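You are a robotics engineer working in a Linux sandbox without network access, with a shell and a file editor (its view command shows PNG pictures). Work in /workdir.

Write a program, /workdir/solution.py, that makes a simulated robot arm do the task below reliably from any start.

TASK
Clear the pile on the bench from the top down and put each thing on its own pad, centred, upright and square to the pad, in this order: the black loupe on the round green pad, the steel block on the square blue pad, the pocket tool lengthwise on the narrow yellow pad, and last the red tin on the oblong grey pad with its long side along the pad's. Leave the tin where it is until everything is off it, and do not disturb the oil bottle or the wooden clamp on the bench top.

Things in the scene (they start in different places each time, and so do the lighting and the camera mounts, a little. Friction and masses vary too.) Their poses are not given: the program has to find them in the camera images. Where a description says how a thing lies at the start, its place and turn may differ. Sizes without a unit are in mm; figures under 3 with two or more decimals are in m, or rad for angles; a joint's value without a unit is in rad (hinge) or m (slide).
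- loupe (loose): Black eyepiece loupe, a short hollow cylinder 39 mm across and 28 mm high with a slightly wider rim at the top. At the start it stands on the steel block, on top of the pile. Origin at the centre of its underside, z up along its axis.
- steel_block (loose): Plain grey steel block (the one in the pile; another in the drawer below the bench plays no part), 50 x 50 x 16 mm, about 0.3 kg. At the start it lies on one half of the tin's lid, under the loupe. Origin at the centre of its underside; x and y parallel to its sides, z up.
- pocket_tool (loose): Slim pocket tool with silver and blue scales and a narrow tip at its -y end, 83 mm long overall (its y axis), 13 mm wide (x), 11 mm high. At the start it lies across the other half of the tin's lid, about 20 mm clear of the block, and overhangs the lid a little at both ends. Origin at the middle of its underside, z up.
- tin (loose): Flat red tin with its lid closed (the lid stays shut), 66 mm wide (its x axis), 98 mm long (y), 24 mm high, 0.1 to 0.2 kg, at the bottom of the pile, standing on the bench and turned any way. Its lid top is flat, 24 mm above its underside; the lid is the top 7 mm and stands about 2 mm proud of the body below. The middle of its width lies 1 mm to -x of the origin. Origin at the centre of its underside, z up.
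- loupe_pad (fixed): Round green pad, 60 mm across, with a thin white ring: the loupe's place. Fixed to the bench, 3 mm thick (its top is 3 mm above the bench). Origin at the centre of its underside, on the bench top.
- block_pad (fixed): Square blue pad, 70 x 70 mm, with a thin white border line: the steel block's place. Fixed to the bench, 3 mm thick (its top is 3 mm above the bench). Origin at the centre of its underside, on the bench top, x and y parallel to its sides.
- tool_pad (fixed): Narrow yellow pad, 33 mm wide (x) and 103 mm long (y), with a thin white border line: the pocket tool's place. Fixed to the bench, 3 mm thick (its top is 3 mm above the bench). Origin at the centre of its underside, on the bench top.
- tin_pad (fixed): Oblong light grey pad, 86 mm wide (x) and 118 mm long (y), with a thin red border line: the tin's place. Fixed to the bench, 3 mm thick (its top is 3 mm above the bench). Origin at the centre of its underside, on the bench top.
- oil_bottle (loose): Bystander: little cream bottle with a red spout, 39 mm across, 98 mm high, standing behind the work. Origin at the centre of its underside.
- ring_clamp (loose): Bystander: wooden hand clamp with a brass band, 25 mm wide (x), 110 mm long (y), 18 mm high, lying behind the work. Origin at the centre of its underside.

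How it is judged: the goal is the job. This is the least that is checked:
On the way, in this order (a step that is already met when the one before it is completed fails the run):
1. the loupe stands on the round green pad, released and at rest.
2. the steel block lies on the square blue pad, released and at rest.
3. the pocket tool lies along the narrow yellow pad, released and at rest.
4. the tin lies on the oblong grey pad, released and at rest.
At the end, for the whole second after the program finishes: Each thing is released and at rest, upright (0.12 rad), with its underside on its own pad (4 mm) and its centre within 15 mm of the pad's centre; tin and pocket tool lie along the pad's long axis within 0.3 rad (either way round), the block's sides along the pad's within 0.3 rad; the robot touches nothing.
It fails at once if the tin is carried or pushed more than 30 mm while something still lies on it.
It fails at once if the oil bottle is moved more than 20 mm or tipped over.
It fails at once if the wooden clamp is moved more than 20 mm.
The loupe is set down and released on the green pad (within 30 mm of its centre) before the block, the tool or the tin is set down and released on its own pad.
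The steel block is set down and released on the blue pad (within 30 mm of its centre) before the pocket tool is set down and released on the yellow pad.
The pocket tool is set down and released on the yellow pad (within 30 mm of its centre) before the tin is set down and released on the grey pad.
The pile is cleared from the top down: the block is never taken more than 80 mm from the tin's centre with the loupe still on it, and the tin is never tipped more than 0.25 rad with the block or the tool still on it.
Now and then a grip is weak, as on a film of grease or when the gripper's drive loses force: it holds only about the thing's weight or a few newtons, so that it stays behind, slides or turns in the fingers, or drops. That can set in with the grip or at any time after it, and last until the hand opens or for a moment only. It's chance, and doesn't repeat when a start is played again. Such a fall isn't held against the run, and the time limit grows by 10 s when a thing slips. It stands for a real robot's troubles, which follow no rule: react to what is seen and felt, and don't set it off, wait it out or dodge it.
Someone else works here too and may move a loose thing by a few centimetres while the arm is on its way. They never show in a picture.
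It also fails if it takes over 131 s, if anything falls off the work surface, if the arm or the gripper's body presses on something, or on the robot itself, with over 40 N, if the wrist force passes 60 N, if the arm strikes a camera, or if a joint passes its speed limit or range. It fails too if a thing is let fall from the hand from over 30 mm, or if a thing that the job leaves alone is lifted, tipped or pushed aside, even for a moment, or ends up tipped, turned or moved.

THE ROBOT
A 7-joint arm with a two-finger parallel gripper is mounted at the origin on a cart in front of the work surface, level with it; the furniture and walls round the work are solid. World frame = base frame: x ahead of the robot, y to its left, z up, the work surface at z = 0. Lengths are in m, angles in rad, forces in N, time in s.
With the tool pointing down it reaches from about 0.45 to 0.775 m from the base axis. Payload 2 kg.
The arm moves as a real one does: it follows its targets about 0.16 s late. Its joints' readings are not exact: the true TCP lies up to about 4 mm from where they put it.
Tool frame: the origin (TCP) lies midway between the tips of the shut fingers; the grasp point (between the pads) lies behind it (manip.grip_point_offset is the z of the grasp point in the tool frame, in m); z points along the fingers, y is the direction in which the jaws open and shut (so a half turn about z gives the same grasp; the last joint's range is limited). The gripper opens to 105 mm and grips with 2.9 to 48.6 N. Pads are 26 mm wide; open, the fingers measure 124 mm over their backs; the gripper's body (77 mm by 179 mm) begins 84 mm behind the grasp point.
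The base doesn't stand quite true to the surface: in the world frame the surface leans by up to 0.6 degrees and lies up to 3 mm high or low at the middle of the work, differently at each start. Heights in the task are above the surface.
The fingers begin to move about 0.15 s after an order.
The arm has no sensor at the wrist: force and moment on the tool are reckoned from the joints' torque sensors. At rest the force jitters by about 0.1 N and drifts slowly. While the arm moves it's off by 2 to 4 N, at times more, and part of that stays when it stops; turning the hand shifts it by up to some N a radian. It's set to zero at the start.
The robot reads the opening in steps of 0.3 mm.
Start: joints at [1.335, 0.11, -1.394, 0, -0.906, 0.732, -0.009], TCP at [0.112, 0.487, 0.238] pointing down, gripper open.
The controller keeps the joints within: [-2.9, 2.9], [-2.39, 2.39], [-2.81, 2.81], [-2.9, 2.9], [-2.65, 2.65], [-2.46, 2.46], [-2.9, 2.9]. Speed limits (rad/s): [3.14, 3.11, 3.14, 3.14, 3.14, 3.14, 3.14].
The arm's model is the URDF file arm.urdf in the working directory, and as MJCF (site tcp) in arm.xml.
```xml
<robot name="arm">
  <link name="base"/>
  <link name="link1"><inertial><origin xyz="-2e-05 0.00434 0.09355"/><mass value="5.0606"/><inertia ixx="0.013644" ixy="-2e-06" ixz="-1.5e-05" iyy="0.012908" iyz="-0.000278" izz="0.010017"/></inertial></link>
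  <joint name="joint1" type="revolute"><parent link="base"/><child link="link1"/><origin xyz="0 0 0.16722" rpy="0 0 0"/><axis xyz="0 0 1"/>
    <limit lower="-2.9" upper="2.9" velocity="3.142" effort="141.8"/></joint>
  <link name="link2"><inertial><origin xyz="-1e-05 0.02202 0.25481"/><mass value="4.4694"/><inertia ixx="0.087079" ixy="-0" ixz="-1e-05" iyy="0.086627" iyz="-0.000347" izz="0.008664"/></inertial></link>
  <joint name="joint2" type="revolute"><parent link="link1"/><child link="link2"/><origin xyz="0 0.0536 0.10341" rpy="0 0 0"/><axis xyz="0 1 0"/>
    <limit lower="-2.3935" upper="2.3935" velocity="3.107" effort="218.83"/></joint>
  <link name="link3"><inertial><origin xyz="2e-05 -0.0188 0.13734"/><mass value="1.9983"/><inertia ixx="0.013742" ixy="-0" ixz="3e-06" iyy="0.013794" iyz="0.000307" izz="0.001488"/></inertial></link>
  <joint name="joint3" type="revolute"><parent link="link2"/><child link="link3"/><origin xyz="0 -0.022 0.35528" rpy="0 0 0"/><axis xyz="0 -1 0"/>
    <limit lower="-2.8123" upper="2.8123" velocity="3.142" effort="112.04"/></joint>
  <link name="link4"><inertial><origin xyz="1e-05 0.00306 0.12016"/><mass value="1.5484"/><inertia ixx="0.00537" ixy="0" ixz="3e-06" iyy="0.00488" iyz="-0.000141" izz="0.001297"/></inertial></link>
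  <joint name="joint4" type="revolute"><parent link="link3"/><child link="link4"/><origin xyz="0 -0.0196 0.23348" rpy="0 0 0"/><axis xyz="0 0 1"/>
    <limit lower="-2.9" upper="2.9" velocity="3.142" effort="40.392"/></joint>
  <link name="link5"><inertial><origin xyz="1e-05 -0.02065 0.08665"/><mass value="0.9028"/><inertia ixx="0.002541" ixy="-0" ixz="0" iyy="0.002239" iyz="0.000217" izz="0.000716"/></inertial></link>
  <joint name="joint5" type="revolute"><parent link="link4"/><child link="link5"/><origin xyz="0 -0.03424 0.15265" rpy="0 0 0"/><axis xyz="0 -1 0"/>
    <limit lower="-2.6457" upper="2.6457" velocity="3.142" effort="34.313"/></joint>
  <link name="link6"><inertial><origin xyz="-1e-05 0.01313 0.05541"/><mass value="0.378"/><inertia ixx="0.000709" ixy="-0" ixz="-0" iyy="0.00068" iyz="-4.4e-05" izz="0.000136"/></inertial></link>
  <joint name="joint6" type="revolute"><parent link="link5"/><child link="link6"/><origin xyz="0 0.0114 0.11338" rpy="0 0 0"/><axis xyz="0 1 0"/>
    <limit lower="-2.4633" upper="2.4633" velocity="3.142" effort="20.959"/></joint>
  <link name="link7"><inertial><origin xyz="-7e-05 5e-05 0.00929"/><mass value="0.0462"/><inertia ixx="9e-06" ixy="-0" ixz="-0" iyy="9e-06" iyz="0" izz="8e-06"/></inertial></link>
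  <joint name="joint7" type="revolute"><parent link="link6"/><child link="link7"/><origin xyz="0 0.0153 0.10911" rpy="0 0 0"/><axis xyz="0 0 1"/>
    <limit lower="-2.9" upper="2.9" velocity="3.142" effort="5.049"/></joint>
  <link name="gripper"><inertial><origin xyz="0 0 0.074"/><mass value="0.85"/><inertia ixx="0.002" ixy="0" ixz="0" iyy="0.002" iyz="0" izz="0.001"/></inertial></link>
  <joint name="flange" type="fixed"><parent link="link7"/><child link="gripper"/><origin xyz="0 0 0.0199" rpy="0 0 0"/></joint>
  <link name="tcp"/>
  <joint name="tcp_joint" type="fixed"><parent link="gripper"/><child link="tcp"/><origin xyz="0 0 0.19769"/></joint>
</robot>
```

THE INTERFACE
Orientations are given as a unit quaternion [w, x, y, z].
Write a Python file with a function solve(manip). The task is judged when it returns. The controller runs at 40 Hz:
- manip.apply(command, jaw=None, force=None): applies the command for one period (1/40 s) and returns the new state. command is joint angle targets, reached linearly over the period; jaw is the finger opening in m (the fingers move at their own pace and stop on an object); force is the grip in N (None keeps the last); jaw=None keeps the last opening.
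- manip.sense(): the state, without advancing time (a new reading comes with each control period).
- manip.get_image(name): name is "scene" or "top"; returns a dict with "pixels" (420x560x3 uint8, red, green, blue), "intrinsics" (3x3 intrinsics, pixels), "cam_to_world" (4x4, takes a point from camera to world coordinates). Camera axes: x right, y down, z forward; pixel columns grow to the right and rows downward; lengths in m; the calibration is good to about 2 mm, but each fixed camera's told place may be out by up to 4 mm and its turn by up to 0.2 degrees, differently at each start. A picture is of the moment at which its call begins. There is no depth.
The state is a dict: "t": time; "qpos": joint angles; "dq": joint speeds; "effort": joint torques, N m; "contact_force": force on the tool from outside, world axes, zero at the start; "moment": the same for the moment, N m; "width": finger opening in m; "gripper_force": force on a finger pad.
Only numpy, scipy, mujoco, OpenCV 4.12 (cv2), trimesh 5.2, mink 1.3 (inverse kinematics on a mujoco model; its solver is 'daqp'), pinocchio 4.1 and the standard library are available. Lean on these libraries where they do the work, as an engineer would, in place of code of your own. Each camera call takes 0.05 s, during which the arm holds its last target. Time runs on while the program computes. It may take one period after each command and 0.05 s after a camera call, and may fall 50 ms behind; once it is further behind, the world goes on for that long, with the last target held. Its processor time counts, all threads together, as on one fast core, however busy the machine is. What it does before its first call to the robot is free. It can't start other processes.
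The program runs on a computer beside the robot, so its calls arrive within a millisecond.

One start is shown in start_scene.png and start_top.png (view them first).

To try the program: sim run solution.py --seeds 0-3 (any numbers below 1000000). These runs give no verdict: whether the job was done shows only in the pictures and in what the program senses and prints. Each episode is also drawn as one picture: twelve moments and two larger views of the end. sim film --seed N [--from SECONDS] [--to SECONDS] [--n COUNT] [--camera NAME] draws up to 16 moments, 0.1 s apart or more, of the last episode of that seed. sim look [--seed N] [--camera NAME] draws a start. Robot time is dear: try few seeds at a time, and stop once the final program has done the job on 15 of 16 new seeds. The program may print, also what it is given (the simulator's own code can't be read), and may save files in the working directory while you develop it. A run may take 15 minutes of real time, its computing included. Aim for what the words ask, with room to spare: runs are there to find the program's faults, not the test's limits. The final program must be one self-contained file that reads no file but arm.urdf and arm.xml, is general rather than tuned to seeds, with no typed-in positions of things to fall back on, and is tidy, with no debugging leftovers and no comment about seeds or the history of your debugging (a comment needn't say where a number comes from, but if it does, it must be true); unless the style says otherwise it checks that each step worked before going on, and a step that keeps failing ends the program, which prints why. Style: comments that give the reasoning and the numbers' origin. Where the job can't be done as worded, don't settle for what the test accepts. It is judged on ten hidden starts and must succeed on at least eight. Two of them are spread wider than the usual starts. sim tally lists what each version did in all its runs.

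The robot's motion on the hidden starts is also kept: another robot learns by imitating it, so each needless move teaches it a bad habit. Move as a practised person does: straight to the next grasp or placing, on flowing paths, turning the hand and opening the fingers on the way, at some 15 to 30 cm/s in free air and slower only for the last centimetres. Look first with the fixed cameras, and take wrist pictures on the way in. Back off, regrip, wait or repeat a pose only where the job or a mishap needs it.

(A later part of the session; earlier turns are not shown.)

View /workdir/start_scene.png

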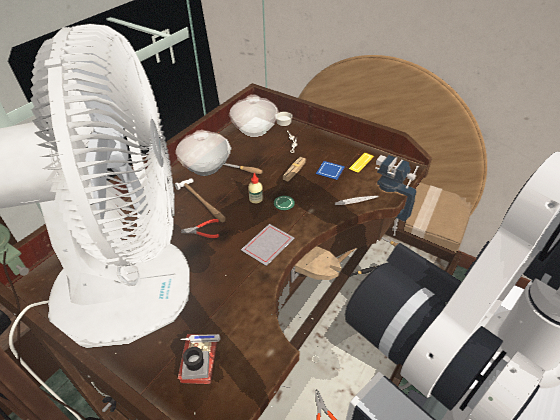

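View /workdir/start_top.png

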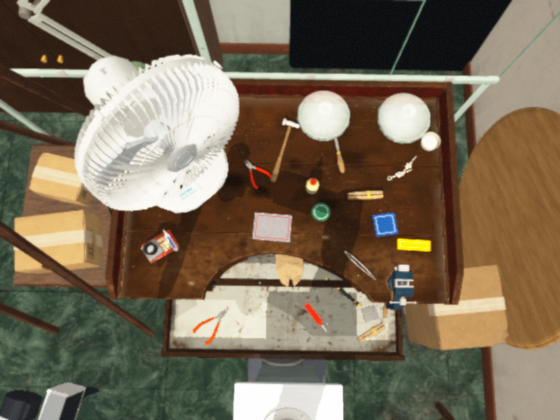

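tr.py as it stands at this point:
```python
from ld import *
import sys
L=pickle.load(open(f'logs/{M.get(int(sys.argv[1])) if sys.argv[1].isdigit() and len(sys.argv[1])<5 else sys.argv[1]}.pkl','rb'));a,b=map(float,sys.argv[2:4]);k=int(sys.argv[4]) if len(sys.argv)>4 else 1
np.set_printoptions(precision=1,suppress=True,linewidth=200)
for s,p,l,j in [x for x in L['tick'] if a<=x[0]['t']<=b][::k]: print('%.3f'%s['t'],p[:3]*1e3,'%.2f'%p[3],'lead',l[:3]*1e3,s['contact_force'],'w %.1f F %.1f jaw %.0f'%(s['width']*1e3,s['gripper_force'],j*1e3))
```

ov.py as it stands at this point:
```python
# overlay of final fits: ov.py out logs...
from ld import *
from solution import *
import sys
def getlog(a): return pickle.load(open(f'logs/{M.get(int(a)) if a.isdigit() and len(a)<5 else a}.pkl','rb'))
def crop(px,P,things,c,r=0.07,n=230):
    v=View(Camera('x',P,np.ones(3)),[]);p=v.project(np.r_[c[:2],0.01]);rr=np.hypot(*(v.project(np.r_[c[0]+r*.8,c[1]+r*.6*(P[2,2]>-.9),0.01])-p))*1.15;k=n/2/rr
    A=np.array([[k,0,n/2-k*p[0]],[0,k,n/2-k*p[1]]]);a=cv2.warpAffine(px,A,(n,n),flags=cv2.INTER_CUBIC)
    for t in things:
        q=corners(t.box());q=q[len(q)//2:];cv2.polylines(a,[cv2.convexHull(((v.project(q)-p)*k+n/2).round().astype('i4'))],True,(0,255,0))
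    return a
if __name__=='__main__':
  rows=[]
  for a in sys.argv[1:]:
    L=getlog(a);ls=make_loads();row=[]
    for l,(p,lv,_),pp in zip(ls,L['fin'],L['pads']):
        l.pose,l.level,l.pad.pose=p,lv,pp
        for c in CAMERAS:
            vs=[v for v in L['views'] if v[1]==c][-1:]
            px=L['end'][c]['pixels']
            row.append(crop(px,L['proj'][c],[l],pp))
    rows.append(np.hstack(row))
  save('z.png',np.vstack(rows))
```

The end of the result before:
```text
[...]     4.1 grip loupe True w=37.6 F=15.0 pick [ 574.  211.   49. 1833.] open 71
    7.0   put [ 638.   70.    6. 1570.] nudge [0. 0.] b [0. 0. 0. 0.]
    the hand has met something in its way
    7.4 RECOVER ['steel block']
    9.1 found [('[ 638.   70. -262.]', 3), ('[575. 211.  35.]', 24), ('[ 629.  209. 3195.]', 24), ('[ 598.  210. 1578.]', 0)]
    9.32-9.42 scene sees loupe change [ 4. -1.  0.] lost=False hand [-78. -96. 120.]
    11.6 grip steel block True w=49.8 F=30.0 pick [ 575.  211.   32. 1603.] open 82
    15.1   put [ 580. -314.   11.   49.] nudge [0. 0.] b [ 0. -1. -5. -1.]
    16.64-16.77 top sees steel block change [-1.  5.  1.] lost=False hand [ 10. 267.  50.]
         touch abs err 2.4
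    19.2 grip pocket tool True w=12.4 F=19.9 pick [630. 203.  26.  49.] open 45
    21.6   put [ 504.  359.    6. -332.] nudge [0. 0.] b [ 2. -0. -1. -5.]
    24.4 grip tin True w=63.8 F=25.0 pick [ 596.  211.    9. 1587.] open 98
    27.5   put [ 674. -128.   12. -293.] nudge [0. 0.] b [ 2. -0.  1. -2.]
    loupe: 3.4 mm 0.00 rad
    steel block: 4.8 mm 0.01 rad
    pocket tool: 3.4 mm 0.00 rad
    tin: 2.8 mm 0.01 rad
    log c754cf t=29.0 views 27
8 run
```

```bash
cd /workdir; python tr.py 18 6.0 7.5 2 | cut -c1-120; python tr.py 10 17.5 23.2 6 | cut -c1-120; python - <<'E'
from ov import *
print(getlog('10')['by'])
T=[]
for a in('7','16','10','13'):
    L=getlog(a)
    for t,n,px,P,free,sn in L['views']:
        if sn[2][1]<.01 and sn[3][1]==0 and n=='scene':
            p=sn[3][0];g=np.stack(np.meshgrid(np.arange(-60,60,.3),np.arange(-60,60,.3)),-1)*MM
            v=View(Camera(n,P,np.ones(3)),[]);u=v.project(np.concatenate([p[:2]+turned(g,p[2]),np.full((400,400,1),.024)],-1)).astype('f4')
            a=cv2.remap(px,u,None,cv2.INTER_CUBIC)
            for k in range(12): a[int(k*100/3),:8]=255;a[:8,int(k*100/3)]=255
            T.append(a);break
save('z.png',np.hstack(T))
E
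```

View /workdir/z.png

```bash
cd /workdir; cp $(ls -t pics/film_*_10.png | head -1) a.png; cp $(ls -t pics/film_*_11.png | head -1) b.png; python -c "
import cv2,numpy as np
cv2.imwrite('z2.png',np.vstack([cv2.resize(cv2.imread(f)[675:],None,fx=1.5,fy=1.5,interpolation=cv2.INTER_CUBIC) for f in('a.png','b.png')]))"
```

View /workdir/z2.png

```text
6.008 [639.7  70.8  22.4] 1.57 lead [638.   70.2  13.8] [ 0.6  0.2 -0.4] w 37.6 F 15.0 jaw 0
6.058 [639.1  70.7  20.4] 1.57 lead [638.   70.2  12.9] [ 0.6  0.1 -0.4] w 37.3 F 15.0 jaw 0
6.108 [638.7  70.7  18.8] 1.57 lead [638.   70.2  12. ] [ 0.7 -0.3 -0.6] w 37.6 F 12.5 jaw 0
6.158 [638.4  70.7  17.5] 1.57 lead [638.   70.2  11.1] [ 0.8 -0.5 -0.6] w 37.6 F 12.2 jaw 0
6.208 [638.3  70.7  16.4] 1.57 lead [638.   70.2  10.2] [ 0.9 -0.4 -1. ] w 37.6 F 12.2 jaw 0
6.258 [638.3  70.4  15.4] 1.57 lead [638.   70.2   9.3] [ 1.3 -0.3 -1.2] w 37.6 F 12.2 jaw 0
6.308 [638.3  70.2  14.4] 1.57 lead [638.   70.2   8.4] [ 1.5 -0.2 -0.6] w 37.6 F 12.2 jaw 0
6.358 [638.3  70.   13.5] 1.57 lead [638.   70.2   7.5] [ 1.4 -0.5  0.9] w 37.6 F 12.2 jaw 0
6.408 [638.3  69.9  12.7] 1.57 lead [638.   70.2   6.6] [ 1.3 -0.5  1. ] w 37.6 F 12.2 jaw 0
6.458 [638.4  69.9  11.8] 1.57 lead [638.   70.2   5.7] [ 1.5 -0.6  1.2] w 37.6 F 12.2 jaw 0
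6.508 [638.4  69.9  10.9] 1.57 lead [638.   70.2   4.8] [ 1.7 -0.6  1. ] w 37.6 F 12.2 jaw 0
6.558 [638.4  69.9   9.9] 1.57 lead [638.   70.2   3.9] [ 1.9 -0.3  1.1] w 37.6 F 12.2 jaw 0
6.608 [638.3  69.9   9. ] 1.57 lead [638.   70.2   3. ] [1.7 0.1 1.3] w 37.3 F 12.2 jaw 0
6.658 [638.3  69.9   8. ] 1.57 lead [638.   70.2   2.1] [ 2.1 -0.3  0.2] w 37.3 F 11.9 jaw 0
6.708 [638.   69.9   6.9] 1.57 lead [638.   70.2   1.2] [ 1.7 -0.2  0.7] w 37.0 F 12.2 jaw 0
6.758 [637.8  69.9   5.8] 1.57 lead [638.   70.2   0.3] [ 1.6 -0.5  0.3] w 37.0 F 12.2 jaw 0
6.808 [638.4  70.    5.5] 1.57 lead [637.9  69.9   5.6] [ 1.6  0.3 11.1] w 37.0 F 13.7 jaw 48
6.858 [639.2  70.    5.5] 1.57 lead [637.9  69.9   5.6] [ 1.6  0.3 10. ] w 37.0 F 12.0 jaw 48
6.908 [639.2  70.    5.5] 1.57 lead [637.9  69.9   5.6] [ 1.2  0.2 10.4] w 37.0 F 12.3 jaw 48
6.958 [639.2  69.7   5.5] 1.57 lead [637.9  69.9   5.6] [ 1.2 -8.5 10.5] w 38.3 F 4.8 jaw 48
7.008 [639.3  67.9   5.6] 1.57 lead [637.9  69.9   5.6] [ -1.4 -11.7  14.8] w 43.5 F 6.8 jaw 48
7.108 [639.3  66.1   5.6] 1.57 lead [637.9  69.9  18.6] [ -4.3 -12.6  18.8] w 47.0 F 9.0 jaw 48
7.158 [639.3  65.9   5.6] 1.57 lead [638.   69.9  25.1] [ -4.9 -12.4  19.4] w 47.3 F 9.2 jaw 48
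7.208 [639.3  65.9   5.6] 1.57 lead [638.   69.9  31.6] [ -3.4 -12.5  18.5] w 47.3 F 8.7 jaw 48
7.258 [639.2  65.9   5.6] 1.57 lead [638.1  69.9  38.1] [ -1.4 -12.3  17.1] w 47.6 F 8.0 jaw 48
7.308 [639.2  66.4   5.7] 1.57 lead [638.1  69.9  44.6] [1.2 2.9 0.9] w 47.6 F 0.0 jaw 48
7.408 [635.3  65.9  10. ] 1.57 lead [633.6  80.1  52.6] [ 0.4 -0.2 -0.5] w 47.6 F 0.0 jaw 48
7.458 [634.7  65.8  15.7] 1.57 lead [635.3  65.9  16.5] [ 0.3  0.2 -0.4] w 47.6 F 0.0 jaw 48
17.517 [427.9 389.4  26.4] 0.46 lead [428.6 390.1  32.8] [0.7 0.2 0.1] w 12.4 F 19.9 jaw 0
17.667 [428.3 389.8  26.7] 0.46 lead [428.6 390.1  26.3] [0.7 0.1 0.1] w 13.1 F 2.0 jaw 22
17.817 [428.5 390.   27. ] 0.46 lead [428.6 390.1  26.3] [ 0.8  0.  -0. ] w 19.0 F 0.0 jaw 0
17.967 [428.8 390.2  27. ] 0.46 lead [428.6 390.1  26.3] [ 0.5 -0.3  0.1] w 21.1 F 0.0 jaw 0
18.117 [428.8 390.2  27. ] 0.46 lead [428.6 390.1  29.6] [ 0.6 -0.3 -0.1] w 12.4 F 20.0 jaw 0
18.267 [428.8 390.2  27. ] 0.46 lead [432.7 386.4  45. ] [ 0.6 -0.2  0.1] w 12.4 F 20.0 jaw 0
18.417 [429.6 390.9  28.8] 0.46 lead [455.1 365.1  45.6] [ 1.   0.3 -0.5] w 12.4 F 20.0 jaw 0
18.567 [432.8 387.7  39.2] 0.47 lead [481.9 335.8  51.8] [-1.   0.3 -1.3] w 12.4 F 20.0 jaw 0
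18.717 [453.  369.   46.2] 0.46 lead [506.4 303.6  52. ] [-0.  -0.7 -1.3] w 12.4 F 20.0 jaw 0
18.867 [479.5 341.4  52.6] 0.45 lead [527.7 269.1  52. ] [ 0.5  0.7 -0.6] w 12.4 F 20.0 jaw 0
19.017 [504.8 309.8  56. ] 0.45 lead [545.4 232.8  52. ] [ 1.6 -0.6  0.2] w 12.4 F 20.0 jaw 0
19.167 [526.1 275.3  55.9] 0.44 lead [559.6 194.8  52. ] [ 1.1  0.1 -1. ] w 12.4 F 20.0 jaw 0
19.317 [544.2 238.9  55.9] 0.43 lead [570.1 155.7  52. ] [1.  1.4 1.2] w 12.4 F 20.0 jaw 0
19.467 [559.2 201.2  56.1] 0.42 lead [577.2 116.4  46.3] [ 1.8 -0.7 -0.3] w 12.4 F 20.0 jaw 0
19.617 [571.6 162.6  56.3] 0.41 lead [581.4  76.9  39.2] [ 1.9  1.4 -0.9] w 12.4 F 20.0 jaw 0
19.767 [578.8 123.   52.6] 0.40 lead [583.2  36.4  39. ] [0.4 0.5 0. ] w 12.4 F 20.0 jaw 0
19.917 [582.7  83.   47.4] 0.39 lead [583.1  -4.1  39. ] [ 1.3 -0.2 -1. ] w 12.4 F 20.0 jaw 0
20.067 [584.5  42.6  44.1] 0.39 lead [581.3 -44.5  39. ] [ 1.7  1.  -0.8] w 12.4 F 20.0 jaw 0
20.217 [584.2   2.   42.3] 0.38 lead [578.5 -84.9  39. ] [ 1.1 -0.5  0.9] w 12.4 F 20.0 jaw 0
20.367 [582.6 -38.5  42.2] 0.37 lead [ 574.9 -125.3   39. ] [ 2.1 -0.3 -1. ] w 12.4 F 20.0 jaw 0
20.517 [579.  -78.8  42.6] 0.36 lead [ 571.1 -165.6   39. ] [3.  0.9 0. ] w 12.4 F 20.0 jaw 0
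20.667 [ 575.7 -119.1   42.7] 0.35 lead [ 567.3 -205.9   39. ] [ 0.9 -0.  -0.6] w 12.4 F 20.0 jaw 0
20.817 [ 572.1 -159.4   42.8] 0.34 lead [ 564.1 -246.3   39. ] [ 1.4 -0.2 -0.9] w 12.4 F 20.0 jaw 0
20.967 [ 568.4 -199.7   42.8] 0.34 lead [ 561.7 -286.5   39. ] [ 1.4 -0.3 -0.9] w 12.4 F 20.0 jaw 0
21.117 [ 565.2 -240.1   42.9] 0.33 lead [ 560.7 -317.7   39. ] [0.9 0.9 0. ] w 12.4 F 20.0 jaw 0
21.267 [ 562.8 -279.1   42.9] 0.32 lead [ 560.6 -338.4   39. ] [ 1.7 -1.2 -1.3] w 12.4 F 20.0 jaw 0
21.417 [ 561.5 -311.4   42.8] 0.31 lead [ 560.7 -348.9   34.6] [ 1.4  0.  -1.5] w 12.4 F 20.0 jaw 0
21.567 [ 561.4 -334.1   41.3] 0.31 lead [ 560.7 -348.9   28.9] [ 1.6 -0.2  0.3] w 12.4 F 20.0 jaw 0
21.717 [ 561.1 -345.9   36.3] 0.30 lead [ 560.7 -348.9   23.7] [ 1.8 -0.5  0.2] w 12.4 F 20.0 jaw 0
21.867 [ 560.1 -347.7   30.2] 0.30 lead [ 560.7 -348.9   18.4] [ 1.3 -0.4 -0.4] w 12.4 F 20.0 jaw 0
22.017 [ 562.2 -349.1   26.4] 0.30 lead [ 560.7 -348.9   13.2] [ 1.2 -1.  -1. ] w 12.4 F 20.0 jaw 0
22.167 [ 562.6 -349.7   21.2] 0.30 lead [ 560.7 -348.9    9.9] [ 1.8 -1.5 -0.3] w 12.4 F 20.0 jaw 0
22.317 [ 561.2 -349.1   14.7] 0.30 lead [ 560.7 -348.9    7.2] [ 1.3 -0.2 -0.7] w 12.4 F 20.0 jaw 0
22.467 [ 560.9 -349.    10.6] 0.30 lead [ 560.7 -348.9    4.5] [ 2.  -0.1 -0.1] w 12.4 F 20.0 jaw 0
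22.617 [ 560.9 -349.     7.7] 0.30 lead [ 560.7 -348.9    1.8] [ 1.8 -0.2  0. ] w 12.4 F 20.0 jaw 0
22.767 [ 561.  -349.1    6.5] 0.30 lead [ 560.9 -349.     6.6] [ 0.1  1.6 12.8] w 12.4 F 20.0 jaw 22
22.967 [ 560.9 -349.1    6.1] 0.30 lead [ 560.9 -349.    19.6] [ 1.1 -0.1  0.1] w 22.1 F 0.0 jaw 22
23.117 [ 561.  -349.1    6.2] 0.30 lead [ 560.9 -349.    39.1] [ 1.2 -0.   0.4] w 22.4 F 0.0 jaw 22
[array([ 0.75368041, -0.1012034 ,  0.        ]), array([ 0.57030811, -0.34229979,  0.25832486])]
```

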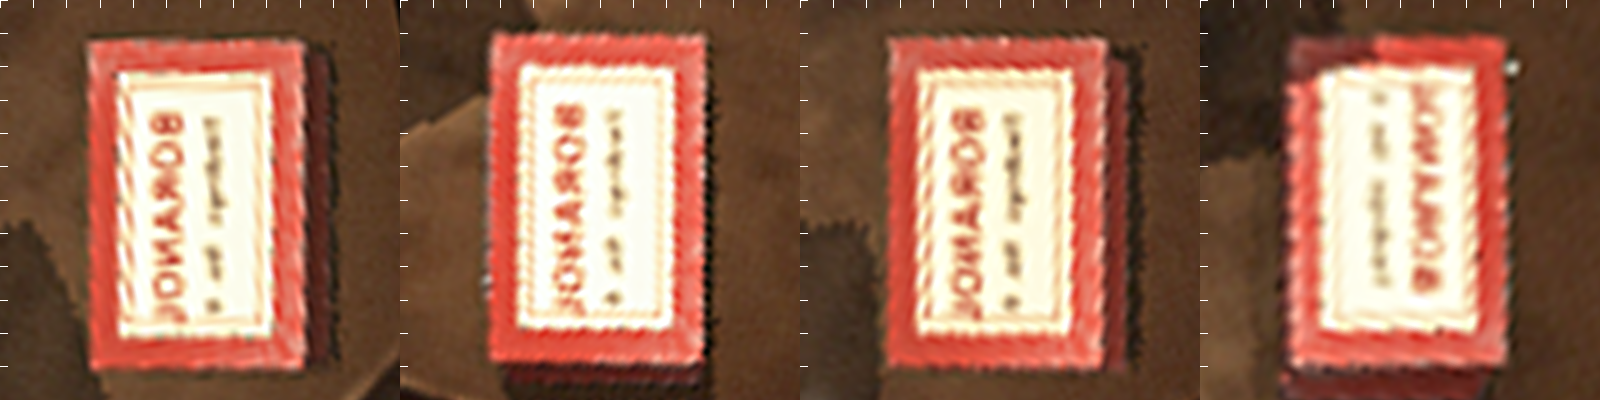

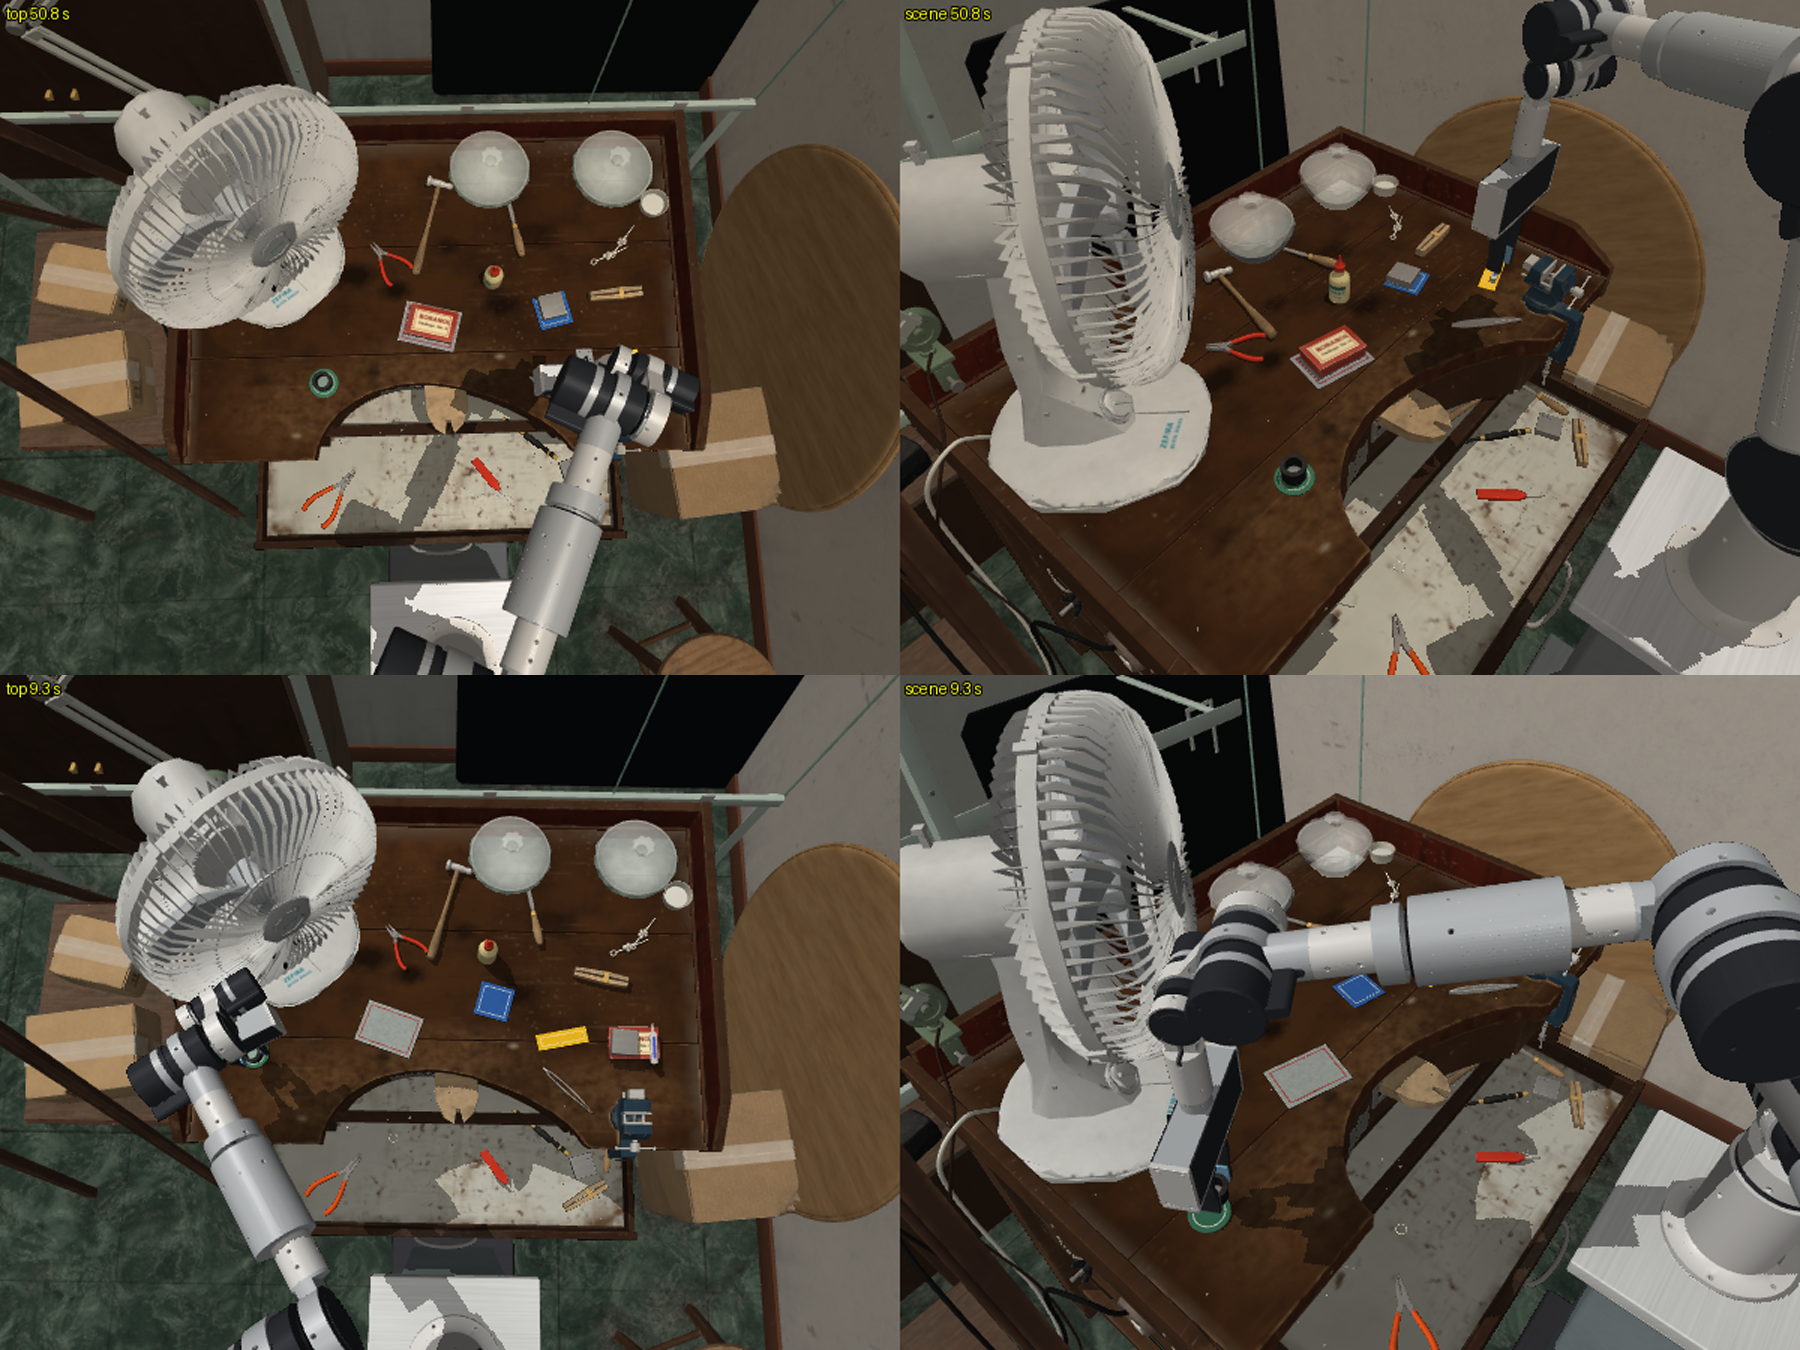

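```bash
cd /workdir; cat > probe.py <<'E'

def solve(manip):
    a=Arm(manip);a.jaw=0.02
    def go(p,v=0.2):
        a.follow([(np.array(p,float),v)])
        while a.moving(): a.tick()
    go([0.45,0.42,0.1,1.57])
    for y,z,x0,x1 in[(.45,.03,.53,.62),(.45,.11,.52,.62),(.40,.11,.53,.62),(.40,.03,.54,.62),(.35,.03,.555,.64),(.35,.11,.55,.64),(.29,.11,.59,.68),(.22,.11,.63,.73),(.15,.11,.69,.77)]:
        go([min(a.lead[0],x0)-.005,y,z,1.57]);go([x0,y,z,1.57],.08)
        for _ in range(10): a.tick()
        a.follow([(np.array([x1,y,z,1.57]),0.016)]);M=deque([a.state['moment']]*8,maxlen=8);hit=False
        while a.moving():
            a.tick();M.append(a.state['moment'])
            if np.linalg.norm(a.push())>6 or np.linalg.norm(M[-1]-M[0])>0.9: hit=True;break
        print(hit,(a.pose()*1e3).round(0),a.push().round(1),(M[-1]-M[0]).round(2))
        a.halt();a.jump_to(a.lead-(.008,0,0,0));go(a.lead-(.02,0,0,0),.1)
E
sed '/^def solve(manip)/,$d' solution.py > pr.py; cat probe.py >> pr.py; sim run pr.py --seeds 4
```

```text
seed 4: stopped at 4.37 s: the arm or the gripper's body pressed on something with over 40 N (arm wrist1 on desk_fan_c26) (4.37 s)
  peaks (forces smoothed over 0.04 s; joint_speed as a share of its limit): {'wrist_N': 1.87, 'joint_speed': 0.15}
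seed 4 drawn, picture: /workdir/pics/film_56_4.png
1 run
```

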